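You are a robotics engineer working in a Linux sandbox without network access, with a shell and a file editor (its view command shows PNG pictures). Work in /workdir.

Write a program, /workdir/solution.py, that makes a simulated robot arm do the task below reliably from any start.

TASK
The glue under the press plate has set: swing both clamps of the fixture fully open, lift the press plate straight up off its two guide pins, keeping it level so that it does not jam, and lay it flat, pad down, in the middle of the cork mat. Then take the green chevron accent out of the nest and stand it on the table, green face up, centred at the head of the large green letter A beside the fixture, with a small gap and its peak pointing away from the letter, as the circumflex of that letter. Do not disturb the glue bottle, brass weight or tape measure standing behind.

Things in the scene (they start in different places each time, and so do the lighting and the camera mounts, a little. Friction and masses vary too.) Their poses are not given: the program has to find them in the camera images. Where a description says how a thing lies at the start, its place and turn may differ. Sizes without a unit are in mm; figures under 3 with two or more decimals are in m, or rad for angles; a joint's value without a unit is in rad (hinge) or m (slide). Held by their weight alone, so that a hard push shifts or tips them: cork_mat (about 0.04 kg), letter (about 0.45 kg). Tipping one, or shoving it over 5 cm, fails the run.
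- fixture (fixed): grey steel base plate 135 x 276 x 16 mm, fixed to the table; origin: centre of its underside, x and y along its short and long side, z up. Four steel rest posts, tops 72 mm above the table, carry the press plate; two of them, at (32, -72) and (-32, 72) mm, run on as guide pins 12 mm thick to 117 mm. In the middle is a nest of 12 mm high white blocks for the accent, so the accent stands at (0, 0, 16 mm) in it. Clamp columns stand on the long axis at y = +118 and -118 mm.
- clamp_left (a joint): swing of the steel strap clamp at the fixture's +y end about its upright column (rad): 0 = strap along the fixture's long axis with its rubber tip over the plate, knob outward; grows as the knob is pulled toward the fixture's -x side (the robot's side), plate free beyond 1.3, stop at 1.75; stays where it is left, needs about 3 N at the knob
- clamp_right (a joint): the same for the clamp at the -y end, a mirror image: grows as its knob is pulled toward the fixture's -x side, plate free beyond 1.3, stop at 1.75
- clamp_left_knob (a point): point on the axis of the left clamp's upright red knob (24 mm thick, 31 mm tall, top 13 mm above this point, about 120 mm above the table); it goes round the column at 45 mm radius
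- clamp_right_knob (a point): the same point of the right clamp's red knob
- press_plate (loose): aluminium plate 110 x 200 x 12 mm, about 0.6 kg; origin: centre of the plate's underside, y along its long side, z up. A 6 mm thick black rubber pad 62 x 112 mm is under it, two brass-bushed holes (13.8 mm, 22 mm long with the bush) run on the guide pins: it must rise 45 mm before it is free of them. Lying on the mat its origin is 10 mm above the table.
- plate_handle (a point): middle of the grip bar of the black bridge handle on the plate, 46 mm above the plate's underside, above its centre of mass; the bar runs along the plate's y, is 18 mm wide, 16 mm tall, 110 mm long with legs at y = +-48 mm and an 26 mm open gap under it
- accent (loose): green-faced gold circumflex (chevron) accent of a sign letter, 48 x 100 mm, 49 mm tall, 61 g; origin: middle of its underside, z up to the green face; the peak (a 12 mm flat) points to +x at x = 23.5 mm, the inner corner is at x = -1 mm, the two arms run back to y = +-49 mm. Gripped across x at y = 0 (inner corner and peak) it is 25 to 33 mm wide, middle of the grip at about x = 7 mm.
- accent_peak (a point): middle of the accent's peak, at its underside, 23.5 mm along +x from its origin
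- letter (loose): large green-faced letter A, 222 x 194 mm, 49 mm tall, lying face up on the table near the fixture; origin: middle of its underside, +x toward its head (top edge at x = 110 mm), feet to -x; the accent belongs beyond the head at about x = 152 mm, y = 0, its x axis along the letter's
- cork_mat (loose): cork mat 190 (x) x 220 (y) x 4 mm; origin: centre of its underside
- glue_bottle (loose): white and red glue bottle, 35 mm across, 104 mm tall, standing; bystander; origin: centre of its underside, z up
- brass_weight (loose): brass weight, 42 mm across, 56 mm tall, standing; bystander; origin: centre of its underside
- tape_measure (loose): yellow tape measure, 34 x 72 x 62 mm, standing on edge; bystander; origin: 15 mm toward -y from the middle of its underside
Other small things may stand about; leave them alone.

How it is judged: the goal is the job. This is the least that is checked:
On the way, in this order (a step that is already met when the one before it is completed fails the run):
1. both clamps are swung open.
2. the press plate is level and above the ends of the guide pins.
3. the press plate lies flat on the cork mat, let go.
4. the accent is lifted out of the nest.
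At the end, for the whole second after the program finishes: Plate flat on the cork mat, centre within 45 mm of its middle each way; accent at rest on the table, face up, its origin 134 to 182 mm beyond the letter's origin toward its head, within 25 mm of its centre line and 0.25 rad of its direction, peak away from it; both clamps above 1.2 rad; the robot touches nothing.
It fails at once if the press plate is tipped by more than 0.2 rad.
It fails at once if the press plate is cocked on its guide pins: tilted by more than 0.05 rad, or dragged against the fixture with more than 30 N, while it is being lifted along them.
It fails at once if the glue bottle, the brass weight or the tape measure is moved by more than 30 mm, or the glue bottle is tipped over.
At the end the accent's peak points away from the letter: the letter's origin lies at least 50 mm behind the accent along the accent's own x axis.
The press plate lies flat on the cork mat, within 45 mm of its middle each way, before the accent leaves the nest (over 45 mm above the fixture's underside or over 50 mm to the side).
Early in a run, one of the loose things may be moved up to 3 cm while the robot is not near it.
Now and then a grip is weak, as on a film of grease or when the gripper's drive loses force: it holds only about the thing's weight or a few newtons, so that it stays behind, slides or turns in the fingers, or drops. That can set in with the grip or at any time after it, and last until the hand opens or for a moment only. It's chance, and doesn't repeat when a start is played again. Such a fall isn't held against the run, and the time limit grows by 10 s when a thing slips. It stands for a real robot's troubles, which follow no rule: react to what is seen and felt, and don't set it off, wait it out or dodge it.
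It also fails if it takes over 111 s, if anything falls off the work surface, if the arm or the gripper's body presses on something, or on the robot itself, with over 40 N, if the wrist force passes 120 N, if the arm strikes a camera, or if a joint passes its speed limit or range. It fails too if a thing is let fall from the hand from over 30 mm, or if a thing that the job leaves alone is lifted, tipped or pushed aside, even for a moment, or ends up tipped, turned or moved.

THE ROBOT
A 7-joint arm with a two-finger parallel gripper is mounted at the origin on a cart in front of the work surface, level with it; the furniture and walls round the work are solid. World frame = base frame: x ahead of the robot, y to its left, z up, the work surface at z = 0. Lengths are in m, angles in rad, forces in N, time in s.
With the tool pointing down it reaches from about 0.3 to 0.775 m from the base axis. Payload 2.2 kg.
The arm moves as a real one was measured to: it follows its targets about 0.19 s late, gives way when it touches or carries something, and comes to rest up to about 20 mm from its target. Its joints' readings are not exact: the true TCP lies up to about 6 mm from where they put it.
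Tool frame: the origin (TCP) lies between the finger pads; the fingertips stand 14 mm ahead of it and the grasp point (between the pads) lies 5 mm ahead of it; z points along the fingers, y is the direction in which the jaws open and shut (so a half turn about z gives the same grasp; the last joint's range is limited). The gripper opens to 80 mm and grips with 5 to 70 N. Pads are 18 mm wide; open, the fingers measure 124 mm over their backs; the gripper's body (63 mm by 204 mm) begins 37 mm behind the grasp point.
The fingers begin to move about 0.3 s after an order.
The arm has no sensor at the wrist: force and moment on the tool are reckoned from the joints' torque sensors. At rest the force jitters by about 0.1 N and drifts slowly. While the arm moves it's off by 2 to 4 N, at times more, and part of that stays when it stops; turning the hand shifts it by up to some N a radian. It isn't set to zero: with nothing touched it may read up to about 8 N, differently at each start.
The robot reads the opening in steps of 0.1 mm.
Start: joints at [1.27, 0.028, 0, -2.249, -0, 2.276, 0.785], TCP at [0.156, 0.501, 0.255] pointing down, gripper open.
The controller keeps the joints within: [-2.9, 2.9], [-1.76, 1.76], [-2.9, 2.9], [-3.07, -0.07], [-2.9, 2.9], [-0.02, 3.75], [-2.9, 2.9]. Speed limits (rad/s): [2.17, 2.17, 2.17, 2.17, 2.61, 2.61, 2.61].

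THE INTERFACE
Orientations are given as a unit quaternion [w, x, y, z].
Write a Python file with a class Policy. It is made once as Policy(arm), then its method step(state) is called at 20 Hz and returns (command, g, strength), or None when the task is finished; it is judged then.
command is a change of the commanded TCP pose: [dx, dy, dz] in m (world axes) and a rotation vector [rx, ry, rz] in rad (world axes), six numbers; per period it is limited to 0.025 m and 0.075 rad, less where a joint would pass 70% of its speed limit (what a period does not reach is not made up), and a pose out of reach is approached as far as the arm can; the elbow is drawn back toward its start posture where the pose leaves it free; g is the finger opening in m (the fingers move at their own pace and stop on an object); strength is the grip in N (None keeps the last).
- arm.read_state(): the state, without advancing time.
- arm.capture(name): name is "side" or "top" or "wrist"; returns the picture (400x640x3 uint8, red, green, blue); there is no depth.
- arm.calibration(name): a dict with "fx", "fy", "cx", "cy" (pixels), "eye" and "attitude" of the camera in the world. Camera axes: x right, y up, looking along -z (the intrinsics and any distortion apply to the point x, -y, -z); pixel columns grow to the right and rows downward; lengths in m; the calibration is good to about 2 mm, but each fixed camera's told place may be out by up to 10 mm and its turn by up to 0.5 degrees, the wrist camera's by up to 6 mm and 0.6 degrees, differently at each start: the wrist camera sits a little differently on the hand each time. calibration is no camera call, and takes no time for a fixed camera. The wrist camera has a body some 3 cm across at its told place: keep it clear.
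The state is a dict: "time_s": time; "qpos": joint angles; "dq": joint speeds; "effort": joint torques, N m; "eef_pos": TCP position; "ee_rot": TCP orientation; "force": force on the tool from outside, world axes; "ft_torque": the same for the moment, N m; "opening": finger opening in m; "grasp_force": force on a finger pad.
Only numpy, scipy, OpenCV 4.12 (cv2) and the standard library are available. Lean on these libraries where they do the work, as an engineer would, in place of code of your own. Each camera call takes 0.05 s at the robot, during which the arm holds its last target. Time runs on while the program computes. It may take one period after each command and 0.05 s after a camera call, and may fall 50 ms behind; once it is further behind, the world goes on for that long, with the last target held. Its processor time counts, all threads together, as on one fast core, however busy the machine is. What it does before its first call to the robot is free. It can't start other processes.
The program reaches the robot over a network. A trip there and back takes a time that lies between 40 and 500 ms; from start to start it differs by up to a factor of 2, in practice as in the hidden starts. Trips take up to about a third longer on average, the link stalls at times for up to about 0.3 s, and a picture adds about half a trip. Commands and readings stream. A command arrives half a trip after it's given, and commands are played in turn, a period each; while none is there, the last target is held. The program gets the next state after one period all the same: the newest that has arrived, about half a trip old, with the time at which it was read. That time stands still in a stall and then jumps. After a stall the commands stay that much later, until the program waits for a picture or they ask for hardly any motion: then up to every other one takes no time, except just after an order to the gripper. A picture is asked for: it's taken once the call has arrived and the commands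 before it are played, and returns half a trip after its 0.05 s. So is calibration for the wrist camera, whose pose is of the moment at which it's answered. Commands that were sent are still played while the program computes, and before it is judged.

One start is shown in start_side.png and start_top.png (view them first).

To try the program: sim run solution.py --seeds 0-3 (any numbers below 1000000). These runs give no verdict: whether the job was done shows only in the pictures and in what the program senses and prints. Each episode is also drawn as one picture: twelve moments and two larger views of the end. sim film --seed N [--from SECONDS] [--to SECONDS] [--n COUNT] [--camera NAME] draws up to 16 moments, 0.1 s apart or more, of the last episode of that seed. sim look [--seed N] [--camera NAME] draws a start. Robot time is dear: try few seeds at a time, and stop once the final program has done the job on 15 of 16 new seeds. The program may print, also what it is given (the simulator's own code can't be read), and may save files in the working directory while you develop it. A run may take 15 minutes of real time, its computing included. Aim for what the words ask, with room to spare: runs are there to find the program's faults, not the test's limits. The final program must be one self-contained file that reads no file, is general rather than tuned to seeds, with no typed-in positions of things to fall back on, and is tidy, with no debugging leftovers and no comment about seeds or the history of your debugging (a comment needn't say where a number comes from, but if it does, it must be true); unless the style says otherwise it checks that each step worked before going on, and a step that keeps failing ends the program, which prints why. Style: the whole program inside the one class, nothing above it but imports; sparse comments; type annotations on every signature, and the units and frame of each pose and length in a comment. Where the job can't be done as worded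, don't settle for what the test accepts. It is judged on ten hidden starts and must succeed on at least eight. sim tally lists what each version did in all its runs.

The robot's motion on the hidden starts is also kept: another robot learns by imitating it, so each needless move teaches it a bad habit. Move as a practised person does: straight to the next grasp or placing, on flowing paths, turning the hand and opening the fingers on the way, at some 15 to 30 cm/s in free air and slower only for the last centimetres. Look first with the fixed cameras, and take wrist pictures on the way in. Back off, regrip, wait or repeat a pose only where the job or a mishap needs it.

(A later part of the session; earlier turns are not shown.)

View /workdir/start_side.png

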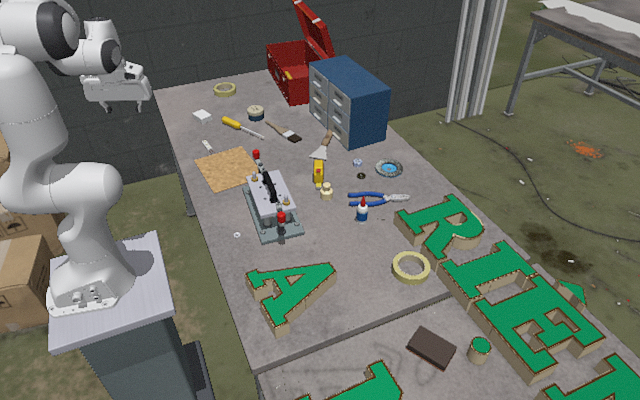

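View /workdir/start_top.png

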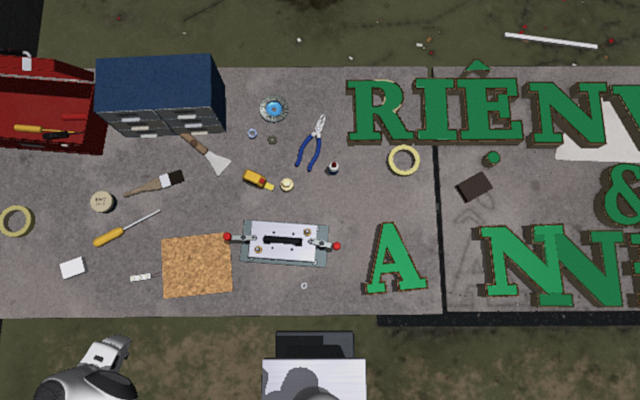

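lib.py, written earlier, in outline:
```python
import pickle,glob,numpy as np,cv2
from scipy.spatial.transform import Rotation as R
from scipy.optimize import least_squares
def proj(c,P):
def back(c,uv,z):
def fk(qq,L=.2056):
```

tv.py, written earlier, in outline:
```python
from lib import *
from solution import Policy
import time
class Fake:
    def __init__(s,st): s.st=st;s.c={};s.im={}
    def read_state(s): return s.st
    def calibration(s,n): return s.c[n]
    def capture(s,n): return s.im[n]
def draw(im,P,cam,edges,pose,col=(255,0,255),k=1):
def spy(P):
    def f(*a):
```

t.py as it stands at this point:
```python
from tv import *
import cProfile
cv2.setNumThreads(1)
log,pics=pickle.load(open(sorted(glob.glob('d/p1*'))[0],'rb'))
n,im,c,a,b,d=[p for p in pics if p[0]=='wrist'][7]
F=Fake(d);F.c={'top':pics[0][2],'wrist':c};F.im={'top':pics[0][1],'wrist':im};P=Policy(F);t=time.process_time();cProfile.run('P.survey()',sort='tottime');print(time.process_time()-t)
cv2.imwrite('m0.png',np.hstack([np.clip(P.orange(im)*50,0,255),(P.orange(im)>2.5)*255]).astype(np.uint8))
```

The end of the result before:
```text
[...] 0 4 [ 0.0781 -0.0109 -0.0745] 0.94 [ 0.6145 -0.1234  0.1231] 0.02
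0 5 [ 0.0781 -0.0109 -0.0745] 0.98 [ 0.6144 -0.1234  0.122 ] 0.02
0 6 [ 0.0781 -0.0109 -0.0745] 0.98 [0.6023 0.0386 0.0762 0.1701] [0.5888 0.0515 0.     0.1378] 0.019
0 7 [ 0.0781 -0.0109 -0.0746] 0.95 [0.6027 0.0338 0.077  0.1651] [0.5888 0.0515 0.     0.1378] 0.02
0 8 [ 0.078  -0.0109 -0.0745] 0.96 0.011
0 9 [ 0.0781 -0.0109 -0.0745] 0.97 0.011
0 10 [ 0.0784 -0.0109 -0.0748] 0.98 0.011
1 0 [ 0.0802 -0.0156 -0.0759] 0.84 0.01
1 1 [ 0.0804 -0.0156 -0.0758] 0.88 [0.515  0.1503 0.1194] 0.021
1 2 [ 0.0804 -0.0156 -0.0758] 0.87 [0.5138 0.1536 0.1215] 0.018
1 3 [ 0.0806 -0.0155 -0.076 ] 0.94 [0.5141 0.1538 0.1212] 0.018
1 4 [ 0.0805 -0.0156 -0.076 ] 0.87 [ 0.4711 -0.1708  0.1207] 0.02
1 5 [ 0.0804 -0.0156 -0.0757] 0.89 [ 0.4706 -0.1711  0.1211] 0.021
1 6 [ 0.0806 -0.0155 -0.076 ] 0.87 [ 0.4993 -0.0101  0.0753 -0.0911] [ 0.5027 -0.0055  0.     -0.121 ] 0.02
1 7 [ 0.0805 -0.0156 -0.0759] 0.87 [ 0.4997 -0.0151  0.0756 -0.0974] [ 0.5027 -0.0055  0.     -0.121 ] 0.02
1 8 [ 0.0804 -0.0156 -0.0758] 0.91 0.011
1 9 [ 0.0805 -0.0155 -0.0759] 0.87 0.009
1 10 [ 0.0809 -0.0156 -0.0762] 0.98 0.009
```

```bash
cd /workdir; sed -i "s/MASS = [0-9.]*/MASS = 5.0/" solution.py; cat > wrap.txt <<'E'


import pickle, time as _t
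_Base = Policy
class _Arm:
    def __init__(s, arm): s.arm=arm; s.pics=[]
    def read_state(s): return s.arm.read_state()
    def calibration(s,n): return s.arm.calibration(n)
    def capture(s,n):
        im=s.arm.capture(n); s.pics.append((n,im,s.arm.read_state(),s.arm.calibration(n) if n!='wrist' else None)); return im
class Policy(_Base):
    def __init__(s, arm):
        s.log=[]; s.calls=[]; super().__init__(_Arm(arm))
    def align(s,cam,f,e,p,sp):
        r=super().align(cam,f,e,p,sp); s.calls.append((len(s.arm.pics)-1,dict(cam),e,*r)); return r
    def step(s,st):
        try: r=super().step(st)
        except Exception:
            import traceback; traceback.print_exc(); r=None
        if r is None:
            fn='/workdir/d/r_%d.pkl'%int(_t.time()*10)
            print(fn,'lag',s.lag,'shift',s.shift.round(4),'mount',s.mount['eye'].round(4))
            pickle.dump(dict(log=s.log,pics=s.arm.pics,calls=s.calls,mount=s.mount,lag=s.lag,v={k:getattr(s,k) for k in('fixture','mat','letter','plate','accent','shift')}),open(fn,'wb'))
        else: s.log.append((st,s.pose.copy(),r,s.trim.copy()))
        return r
E
cat > show.py <<'E'
from lib import *
from tv import draw,Policy
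import sys
f=sys.argv[1] if len(sys.argv)>1 else sorted(glob.glob('d/r_*'))[-1]
D=pickle.load(open(f,'rb'));L=D['log'];t=np.array([l[0]['time_s'] for l in L]);i=np.arange(len(L))
ref=np.array([l[1] for l in L]);d=np.array([np.interp(i-D['lag'],i,ref[:,k]) for k in range(4)]).T
G=lambda k:np.array([l[0][k] for l in L])
er=np.array([(q(l[0]['ee_rot'])*Policy.pointing_down(w).inv()).as_rotvec() for l,w in zip(L,d[:,3])])
plot([('z',t,[G('eef_pos')[:,2],d[:,2]]),('speed',t,[np.linalg.norm(np.gradient(G('eef_pos'),axis=0),axis=1)*20]),('err',t,list(np.clip(G('eef_pos')-d[:,:3],-.012,.012).T)),('rot',t,list(np.clip(er,-.04,.04).T)),('F',t,list((G('force')-G('force')[0]).T)),('open',t,[G('opening'),G('grasp_force')/1000]),('trim',t,list(np.array([l[3][:3] for l in L]).T))],'m.png',H=190)
P=Policy.__new__(Policy);ims=[p[1][:,:,::-1].copy() for p in D['pics']]
for k,cam,e,pose,ql in D['calls']: draw(ims[k],P,cam,e,pose);print(k,pose,round(ql,2))
while len(ims)%3:ims.append(ims[0]*0)
cv2.imwrite('m0.png',np.vstack([np.hstack(ims[k:k+3]) for k in range(0,len(ims),3)]));print(D['v'])
E
cat solution.py wrap.txt > dev.py; sim run dev.py --seeds 3; python3 show.py
```

View /workdir/m.png

View /workdir/m0.png

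```text
seed 3: ran (26.63 s)
  peaks (forces smoothed over 0.04 s; joint_speed as a share of its limit): {'wrist_N': 12.98, 'joint_speed': 0.48}
  printed:
    Done.
    /workdir/d/r_17992222694.pkl lag 8 shift [0.0052 0.0064 0.0023 0.043 ] mount [ 0.0754 -0.0152 -0.0732]
seed 3 drawn, picture: /workdir/pics/film_4_3.png
1 run
0 [0.5607 0.0194 0.     0.0254] 0.91
0 [0.5128 0.2979 0.     0.1233] 0.92
0 [ 0.5178 -0.2732  0.      0.037 ] 0.98
1 [-0.001   0.0015 -0.006   0.    ] 0.89
4 [0.4926 0.2984 0.     0.1159] 0.94
5 [ 0.5177 -0.2732  0.      0.0356] 0.98
{'fixture': array([0.5607, 0.0194, 0.    , 0.0254]), 'mat': array([0.4926, 0.2984, 0.    , 0.1159]), 'letter': array([ 0.5177, -0.2732,  0.    ,  0.0356]), 'plate': array([0.5658, 0.0258, 0.0743, 0.0684]), 'accent': array([0.5658, 0.0258, 0.0183, 0.0684]), 'shift': array([0.0052, 0.0064, 0.0023, 0.043 ])}
```

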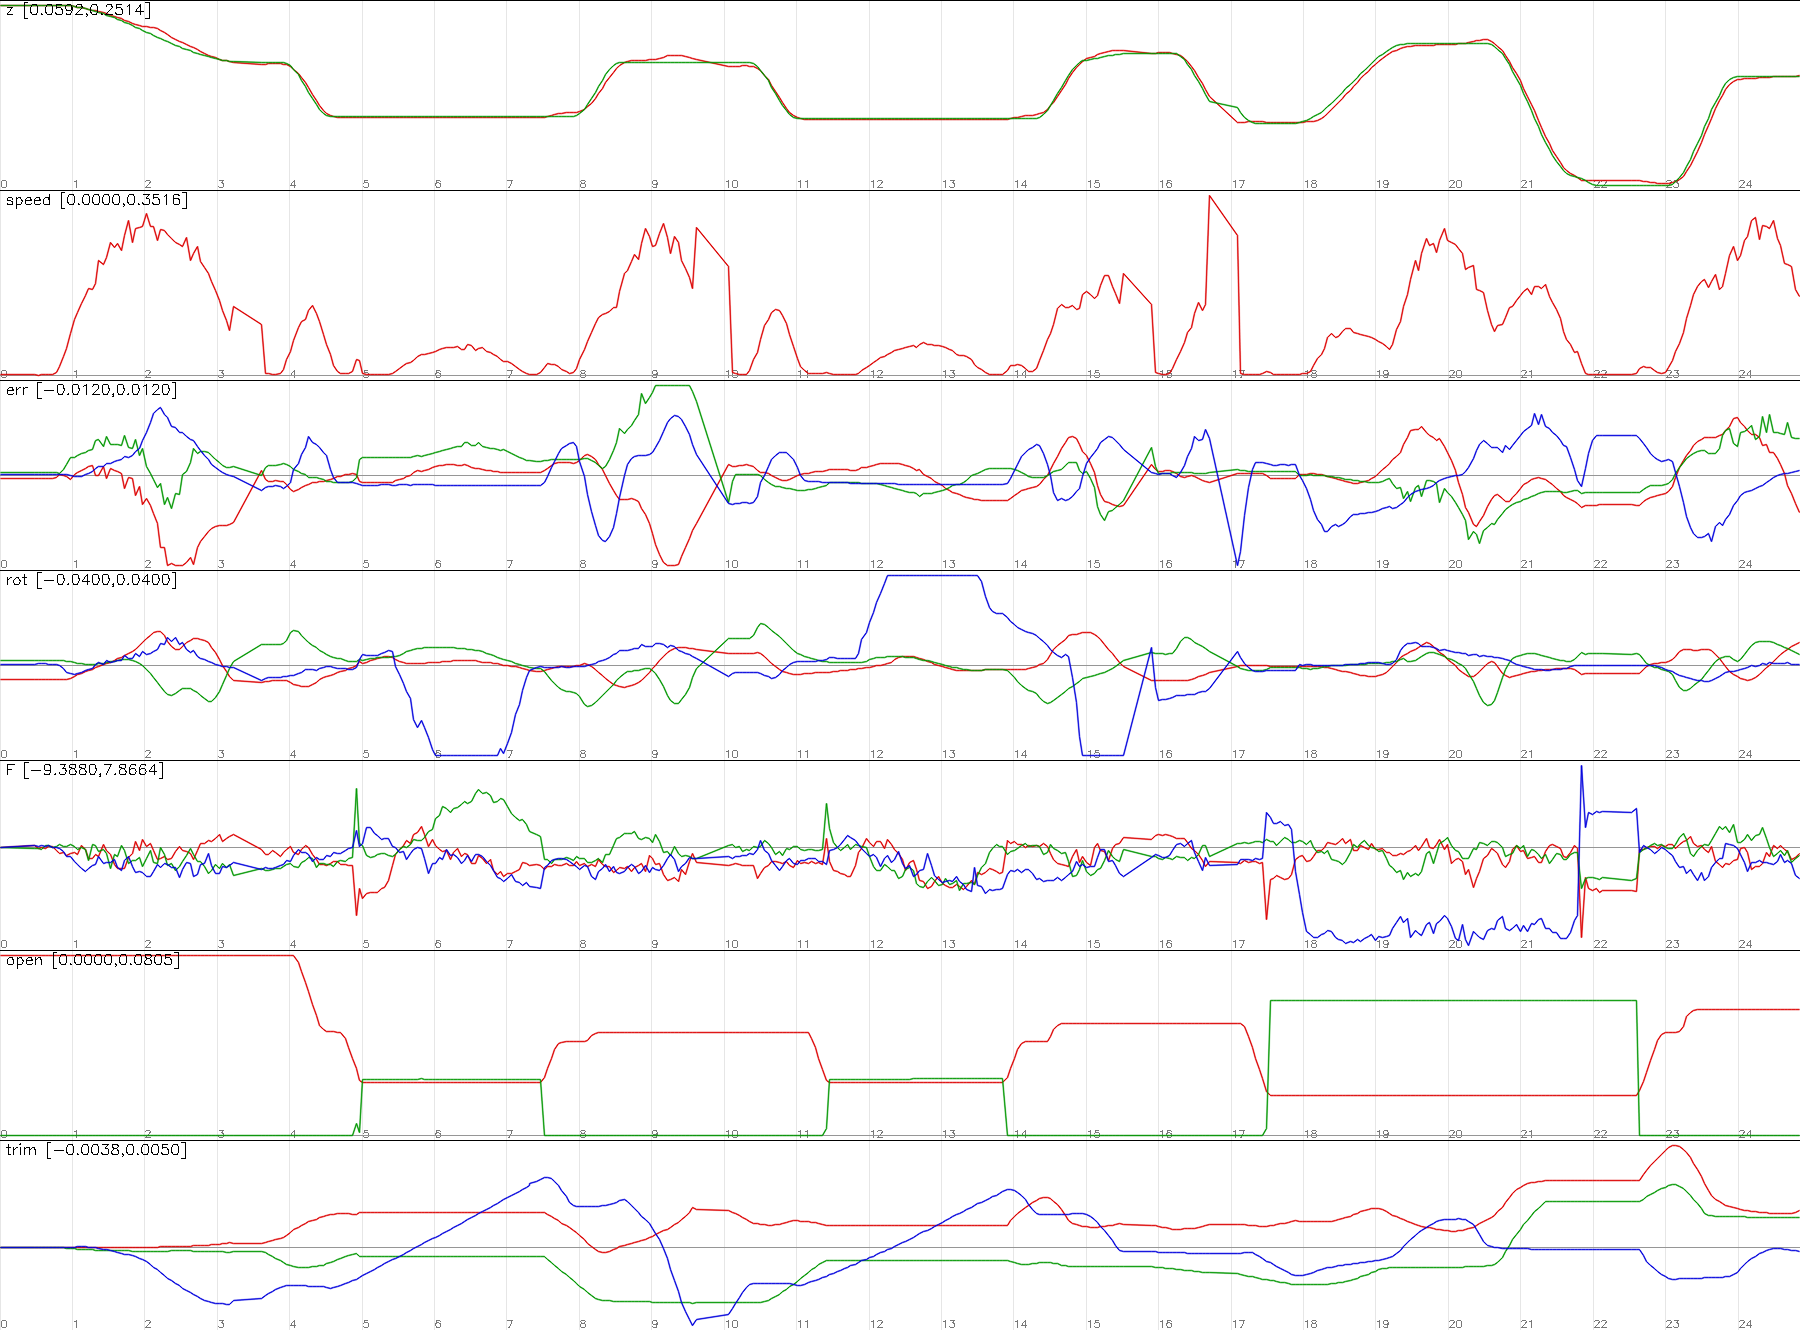

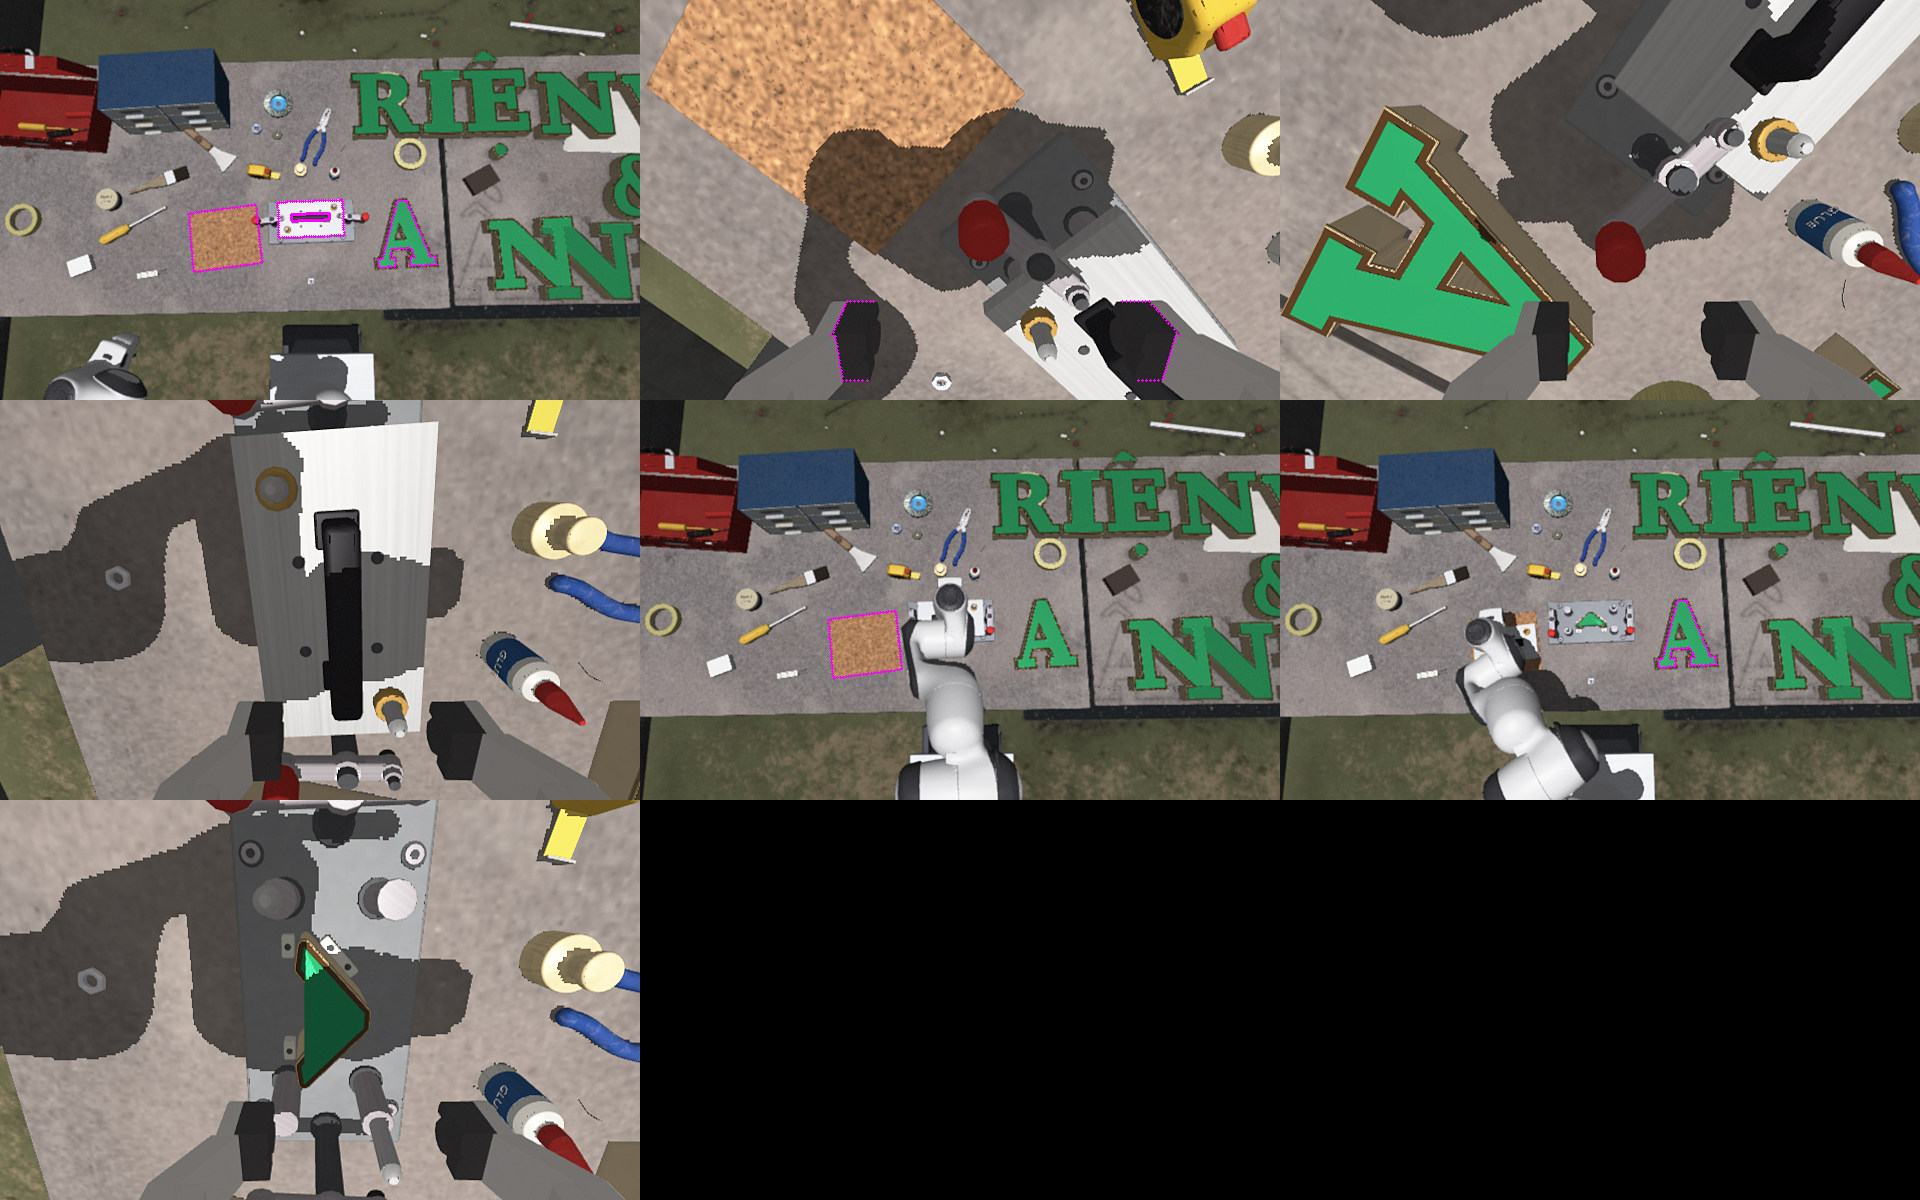

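```bash
cd /workdir; cat > t.py <<'E'
from tv import *
D=pickle.load(open('d/r_17992222694.pkl','rb'));n,im,st,_=D['pics'][-1];T=q(st['ee_rot']).as_matrix();m=D['mount']
cam=dict(m,eye=st['eef_pos']+T@m['eye'],axes=T@m['axes']);P=Policy.__new__(Policy);a=D['v']['accent']
b=max(P.blobs(P.green(im),100),key=len)
rim=P.unproject(cam,b,a[2]+.049);loc=np.array([P.relative(a,np.r_[r,0])[:2] for r in rim])*1000
print(cv2.approxPolyDP(loc.astype(np.float32),.7,True)[:,0].round(1).tolist())
g=np.mgrid[-70:70:.125,-60:60:.125];pts=np.stack([g[1],-g[0],0*g[0]+49],-1)/1000
r=cv2.remap(im,P.project(cam,P.place(a,pts)).astype(np.float32),None,cv2.INTER_CUBIC);r=(255*(r/255.)**.6).astype(np.uint8)[:,:,::-1].copy()
for k in range(0,1120,80):cv2.line(r,(0,k),(960,k),(0,255,255));cv2.line(r,(k,0),(k,1120),(0,255,255))
cv2.imwrite('m.png',r)
E
python3 t.py; sim film --seed 3 --from 22 --to 26.5 --n 4 --camera side
```

View /workdir/m.png

View /workdir/pics/film_4_3.png

```text
[[-17.600000381469727, 45.599998474121094], [-19.399999618530273, 32.79999923706055], [-17.700000762939453, 30.399999618530273], [-17.200000762939453, 24.899999618530273], [-17.600000381469727, -23.100000381469727], [-18.299999237060547, -29.700000762939453], [-20.299999237060547, -33.400001525878906], [-18.399999618530273, -44.900001525878906], [18.700000762939453, -5.0], [18.799999237060547, 5.099999904632568]]
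picture: /workdir/pics/part_0_3.png
```

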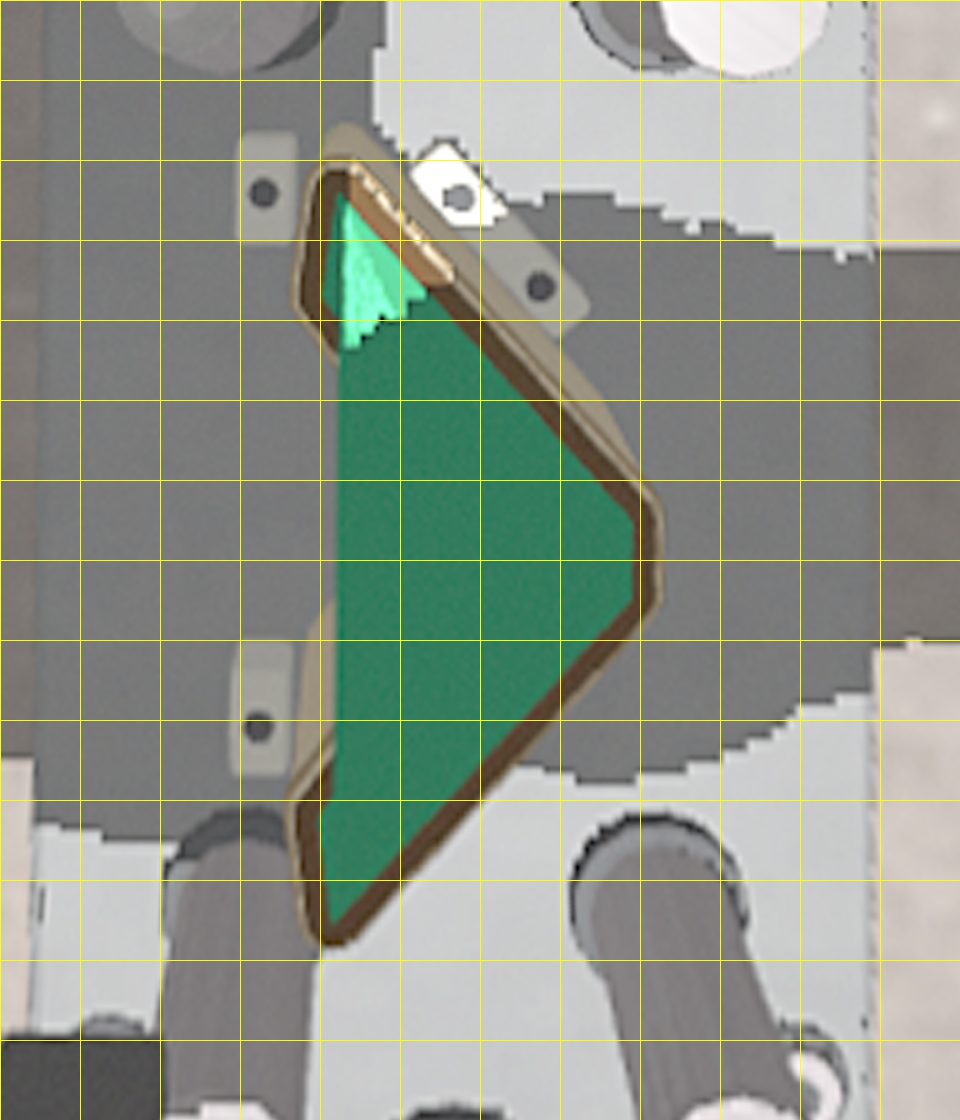

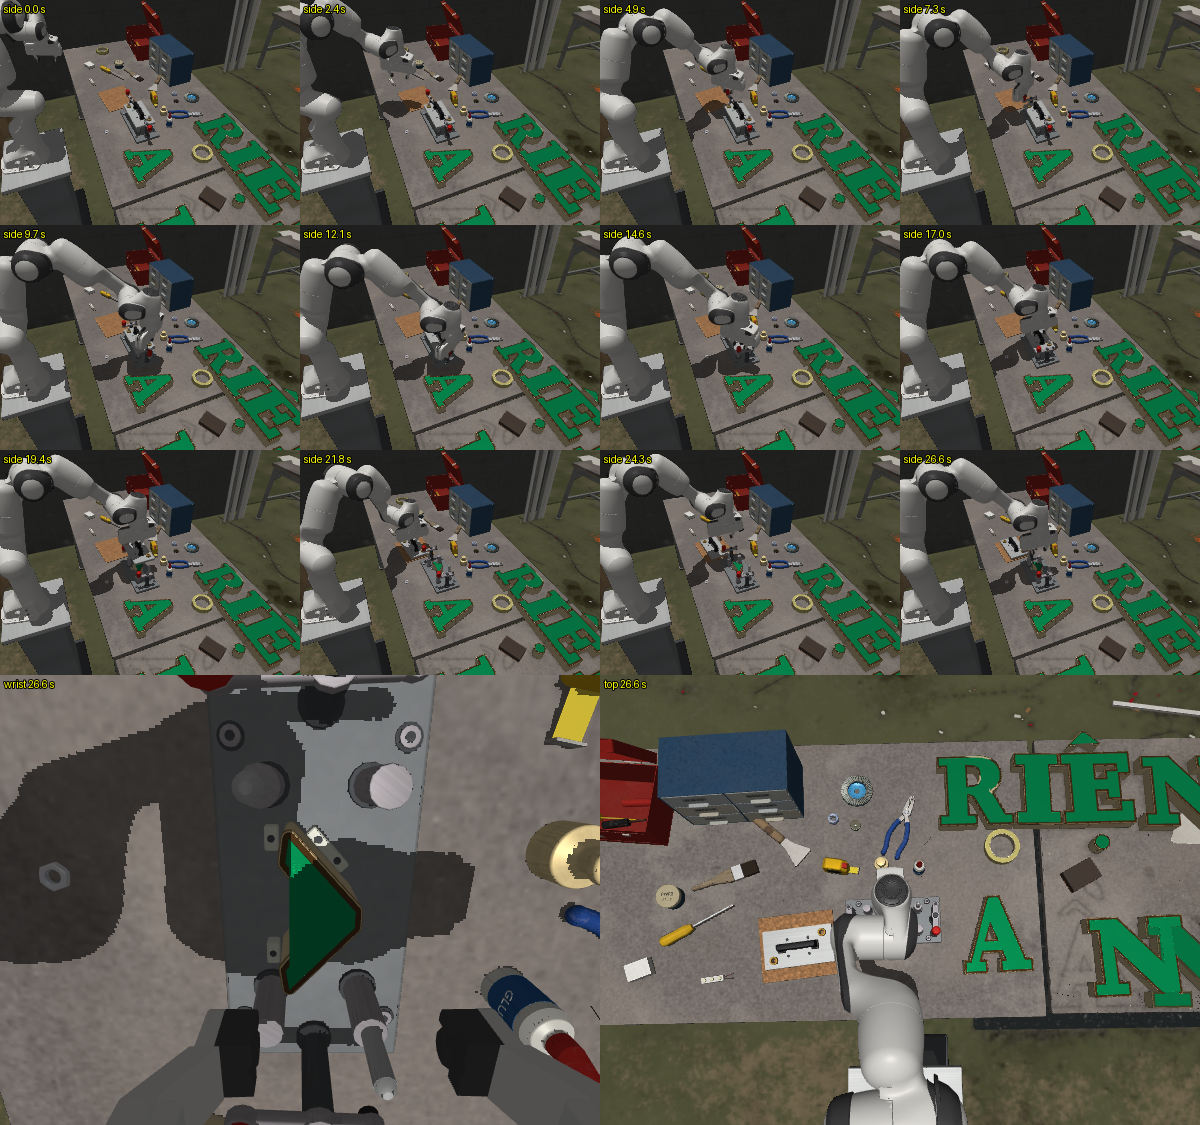

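```bash
cd /workdir; for s in $(seq 30 59); do sim look --seed $s --camera top; done | tail -1; cat > t.py <<'E'
from tv import *
o=pickle.load(open(glob.glob('d/p0*')[0],'rb'));T=[]
for s,i in enumerate(list(range(1,7))+list(range(9,63))):
    F=Fake(o['st']);F.c={n:o[n][1] for n in('top','wrist')};im=cv2.imread(f'pics/look_{i}.png')[:,:,::-1].copy();F.im['top']=im
    P=Policy(F);spy(P);P.survey();cam=P.camera('top');r=P.red(im);out=[]
    r0,g,b=cv2.split(im.astype(np.float32));ye=cv2.dilate((np.minimum(r0,g)-b)/(r0+b+10),np.ones((9,9)))
    n,l,st,ce=cv2.connectedComponentsWithStats((r>.6).astype(np.uint8))
    for k in range(1,n):
        p=P.unproject(cam,ce[k],.09);loc=P.relative(P.fixture,np.r_[p,0])
        if .05<loc[0]<.35 and abs(loc[1])<.3 and st[k,4]>1:
            y=ye[int(ce[k,1]),int(ce[k,0])];cl=[]
            for G in ([.007,0,0,np.pi/2],[-.0056,.0234,0,np.pi/2+.69]):
                for a in (P.fixture,P.compose(P.letter,P.ACCENT_GOAL)):
                    cl.append(int(1000*np.max(abs(P.relative(P.compose(a,np.array(G)),np.r_[p,0])[:2])-[.032,.102])))
            out.append(f'{(loc[:2]*1000).astype(int)} a{st[k,4]} m{r[l==k].max():.1f} y{y:.2f} '+(str(cl) if y<.3 else ''))
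    print(s,round(min(c[3] for c in P.calls if c[3]>.4),2),' | '.join(out))
E
python3 t.py
```

```text
picture: /workdir/pics/look_62.png
0 0.9 [241 -16] a19 m2.4 y0.03 [132, 361, 155, 408] | [124 243] a18 m2.0 y0.40 
1 0.86 [ 176 -140] a17 m2.4 y0.04 [108, 385, 210, 404] | [138  92] a17 m2.1 y0.37 
2 0.9 [227 175] a18 m2.0 y0.39  | [230 -61] a16 m2.6 y0.03 [121, 173, 183, 128]
3 0.9 [152 127] a20 m2.0 y0.41  | [147 -80] a17 m2.6 y0.03 [48, 174, 145, 78]
4 0.84 [123 -51] a16 m2.8 y0.04 [19, 396, 108, 351]
5 0.82 [ 175 -142] a15 m2.8 y0.03 [110, 128, 211, 64] | [143  69] a18 m2.0 y0.44 
6 0.82 [ 184 -141] a13 m1.5 y0.03 [109, 137, 216, 58] | [162 118] a19 m1.7 y0.40 
7 0.88 [ 168 -163] a16 m2.7 y0.03 [131, 114, 222, 60] | [142 136] a20 m2.0 y0.42 
8 0.87 [108   1] a17 m2.8 y0.04 [0, 275, 57, 235] | [105 208] a18 m2.0 y0.43 
9 0.9 [ 214 -109] a18 m2.6 y0.03 [105, 420, 210, 444] | [180 141] a20 m2.0 y0.42 
10 0.86 [146 -36] a17 m2.0 y0.03 [37, 392, 110, 375] | [ 75 162] a18 m1.7 y0.34 
11 0.91 [ 138 -137] a16 m2.7 y0.02 [105, 459, 183, 373] | [ 76 176] a21 m2.0 y0.40 
12 0.85 [279 -67] a17 m2.7 y0.02 [170, 179, 219, 181] | [180 201] a17 m2.0 y0.42 
13 0.84 [169 -55] a17 m1.8 y0.03 [60, 326, 140, 356] | [119 222] a19 m1.8 y0.35 
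14 0.91 [ 153 -200] a20 m2.8 y0.04 [168, 95, 241, 76] | [132  43] a19 m2.0 y0.37 
15 0.84 [117  32] a15 m1.2 y0.03 [8, 277, 38, 281]
16 0.86 [134 -97] a16 m2.7 y0.04 [65, 371, 150, 364] | [ 99 154] a20 m2.0 y0.42 
17 0.86 [212 -67] a15 m1.4 y0.06 [103, 225, 177, 172] | [199 162] a21 m1.9 y0.38 
18 0.88 [121  55] a19 m2.0 y0.38  | [ 106 -149] a15 m2.8 y0.03 [117, 154, 172, 94]
19 0.89 [120 -26] a14 m2.1 y0.03 [11, 334, 86, 295] | [ 75 166] a17 m1.8 y0.34 
20 0.88 [134 -32] a19 m2.5 y0.05 [25, 284, 100, 292] | [ 89 211] a14 m2.0 y0.38 
21 0.89 [164 -59] a14 m1.5 y0.02 [55, 222, 140, 101] | [105 193] a21 m1.7 y0.35 
22 0.85 [ 212 -121] a15 m2.9 y0.04 [103, 178, 218, 120] | [188 127] a18 m2.0 y0.43 
23 0.94 [218 126] a19 m2.0 y0.40  | [ 252 -106] a19 m2.5 y0.04 [143, 146, 232, 151]
24 0.81 [162 252] a21 m1.9 y0.44  | [138   3] a16 m2.5 y0.02 [29, 275, 75, 274]
25 0.86 [ 175 -117] a15 m1.5 y0.03 [85, 456, 192, 397] | [103 138] a20 m1.8 y0.35 
26 0.89 [ 271 -112] a16 m2.1 y0.02 [162, 169, 248, 198] | [203 159] a19 m1.8 y0.37 
27 0.89 [ 138 -128] a15 m2.7 y0.04 [96, 166, 177, 66] | [ 76 176] a17 m2.0 y0.39 
28 0.9 [172 -11] a17 m2.6 y0.03 [63, 299, 108, 321] | [ 91 272] a20 m2.0 y0.40 
29 0.93 [ 161 -153] a17 m2.9 y0.04 [121, 147, 210, 62] | [103  51] a19 m2.0 y0.40 
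30 0.91 [262 -86] a17 m2.1 y0.04 [153, 176, 223, 163] | [219 152] a16 m1.8 y0.36 
31 0.87 [ 126 -135] a12 m2.5 y0.05 [103, 169, 174, 73] | [107  70] a18 m2.0 y0.42 
32 0.83 [ 214 -140] a17 m2.6 y0.03 [108, 410, 233, 437] | [131 108] a17 m2.0 y0.45 
33 0.91 [166 141] a17 m2.0 y0.42  | [160 -37] a16 m2.6 y0.04 [51, 307, 120, 328]
34 0.85 [209 -76] a13 m1.3 y0.05 [100, 343, 181, 370] | [121 184] a19 m1.7 y0.37 
35 0.86 [136 -32] a15 m1.5 y0.03 [27, 301, 101, 276] | [160 230] a20 m1.7 y0.36 
36 0.88 [265   2] a16 m1.6 y0.05 [156, 316, 156, 374] | [210 249] a18 m1.9 y0.40 
37 0.91 [ 211 -156] a17 m2.7 y0.04 [124, 154, 244, 132] | [159 108] a21 m2.0 y0.46 
38 0.88 [119 -87] a15 m1.6 y0.03 [55, 404, 133, 373]
39 0.83 [157 -93] a16 m2.5 y0.03 [61, 401, 162, 336] | [113 101] a18 m2.0 y0.43 
40 0.93 [116 281] a19 m1.8 y0.37  | [168 -15] a17 m1.8 y0.03 [59, 331, 108, 319]
41 0.85 [187  95] a19 m1.6 y0.32  | [ 114 -134] a17 m1.6 y0.03 [102, 366, 165, 376]
42 0.88 [167  70] a18 m1.7 y0.39  | [ 162 -155] a12 m1.2 y0.03 [123, 186, 212, 104]
43 0.89 [174 -83] a16 m2.7 y0.04 [65, 409, 164, 367] | [143 158] a18 m2.1 y0.41 
44 0.91 [204 -84] a17 m2.7 y0.03 [95, 371, 184, 349] | [215 196] a16 m2.0 y0.39 
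45 0.93 [ 223 -169] a17 m2.6 y0.03 [137, 118, 262, 111] | [208 133] a19 m2.0 y0.43 
46 0.9 [231 162] a18 m2.1 y0.43  | [178 -62] a17 m2.3 y0.04 [69, 335, 150, 389]
47 0.91 [229  67] a18 m2.1 y0.39  | [ 117 -149] a17 m2.8 y0.02 [117, 141, 179, 47]
48 0.9 [148 -98] a16 m2.7 y0.04 [66, 198, 160, 109] | [113 112] a18 m2.1 y0.41 
49 0.9 [244 131] a19 m1.8 y0.38  | [193 -78] a14 m1.8 y0.03 [84, 243, 173, 118]
50 0.9 [122  50] a18 m2.0 y0.37  | [  74 -208] a20 m2.5 y0.03 [176, 58, 198, 3]
51 0.91 [176 115] a23 m2.0 y0.42  | [ 202 -154] a18 m2.7 y0.04 [122, 92, 237, 84]
52 0.91 [209 -53] a19 m2.4 y0.02 [100, 354, 164, 371] | [172 172] a17 m2.0 y0.41 
53 0.93 [ 299 -159] a18 m2.7 y0.04 [190, 434, 303, 483] | [242 120] a18 m2.0 y0.39 
54 0.83 [201 -13] a14 m1.2 y0.02 [92, 338, 128, 328] | [135 201] a18 m1.7 y0.37 
55 0.91 [164  92] a21 m2.0 y0.43  | [ 149 -139] a16 m2.5 y0.02 [107, 131, 192, 77]
56 0.93 [189 -73] a17 m2.7 y0.02 [80, 203, 166, 117] | [158 190] a19 m1.9 y0.41 
57 0.9 [ 129 -112] a18 m2.8 y0.03 [80, 401, 158, 383]
58 0.89 [ 213 -107] a16 m1.6 y0.03 [104, 149, 208, 113] | [154 142] a18 m1.8 y0.34 
59 0.86 [ 229 -154] a18 m2.7 y0.04 [122, 409, 255, 463] | [168  58] a17 m1.8 y0.39
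```

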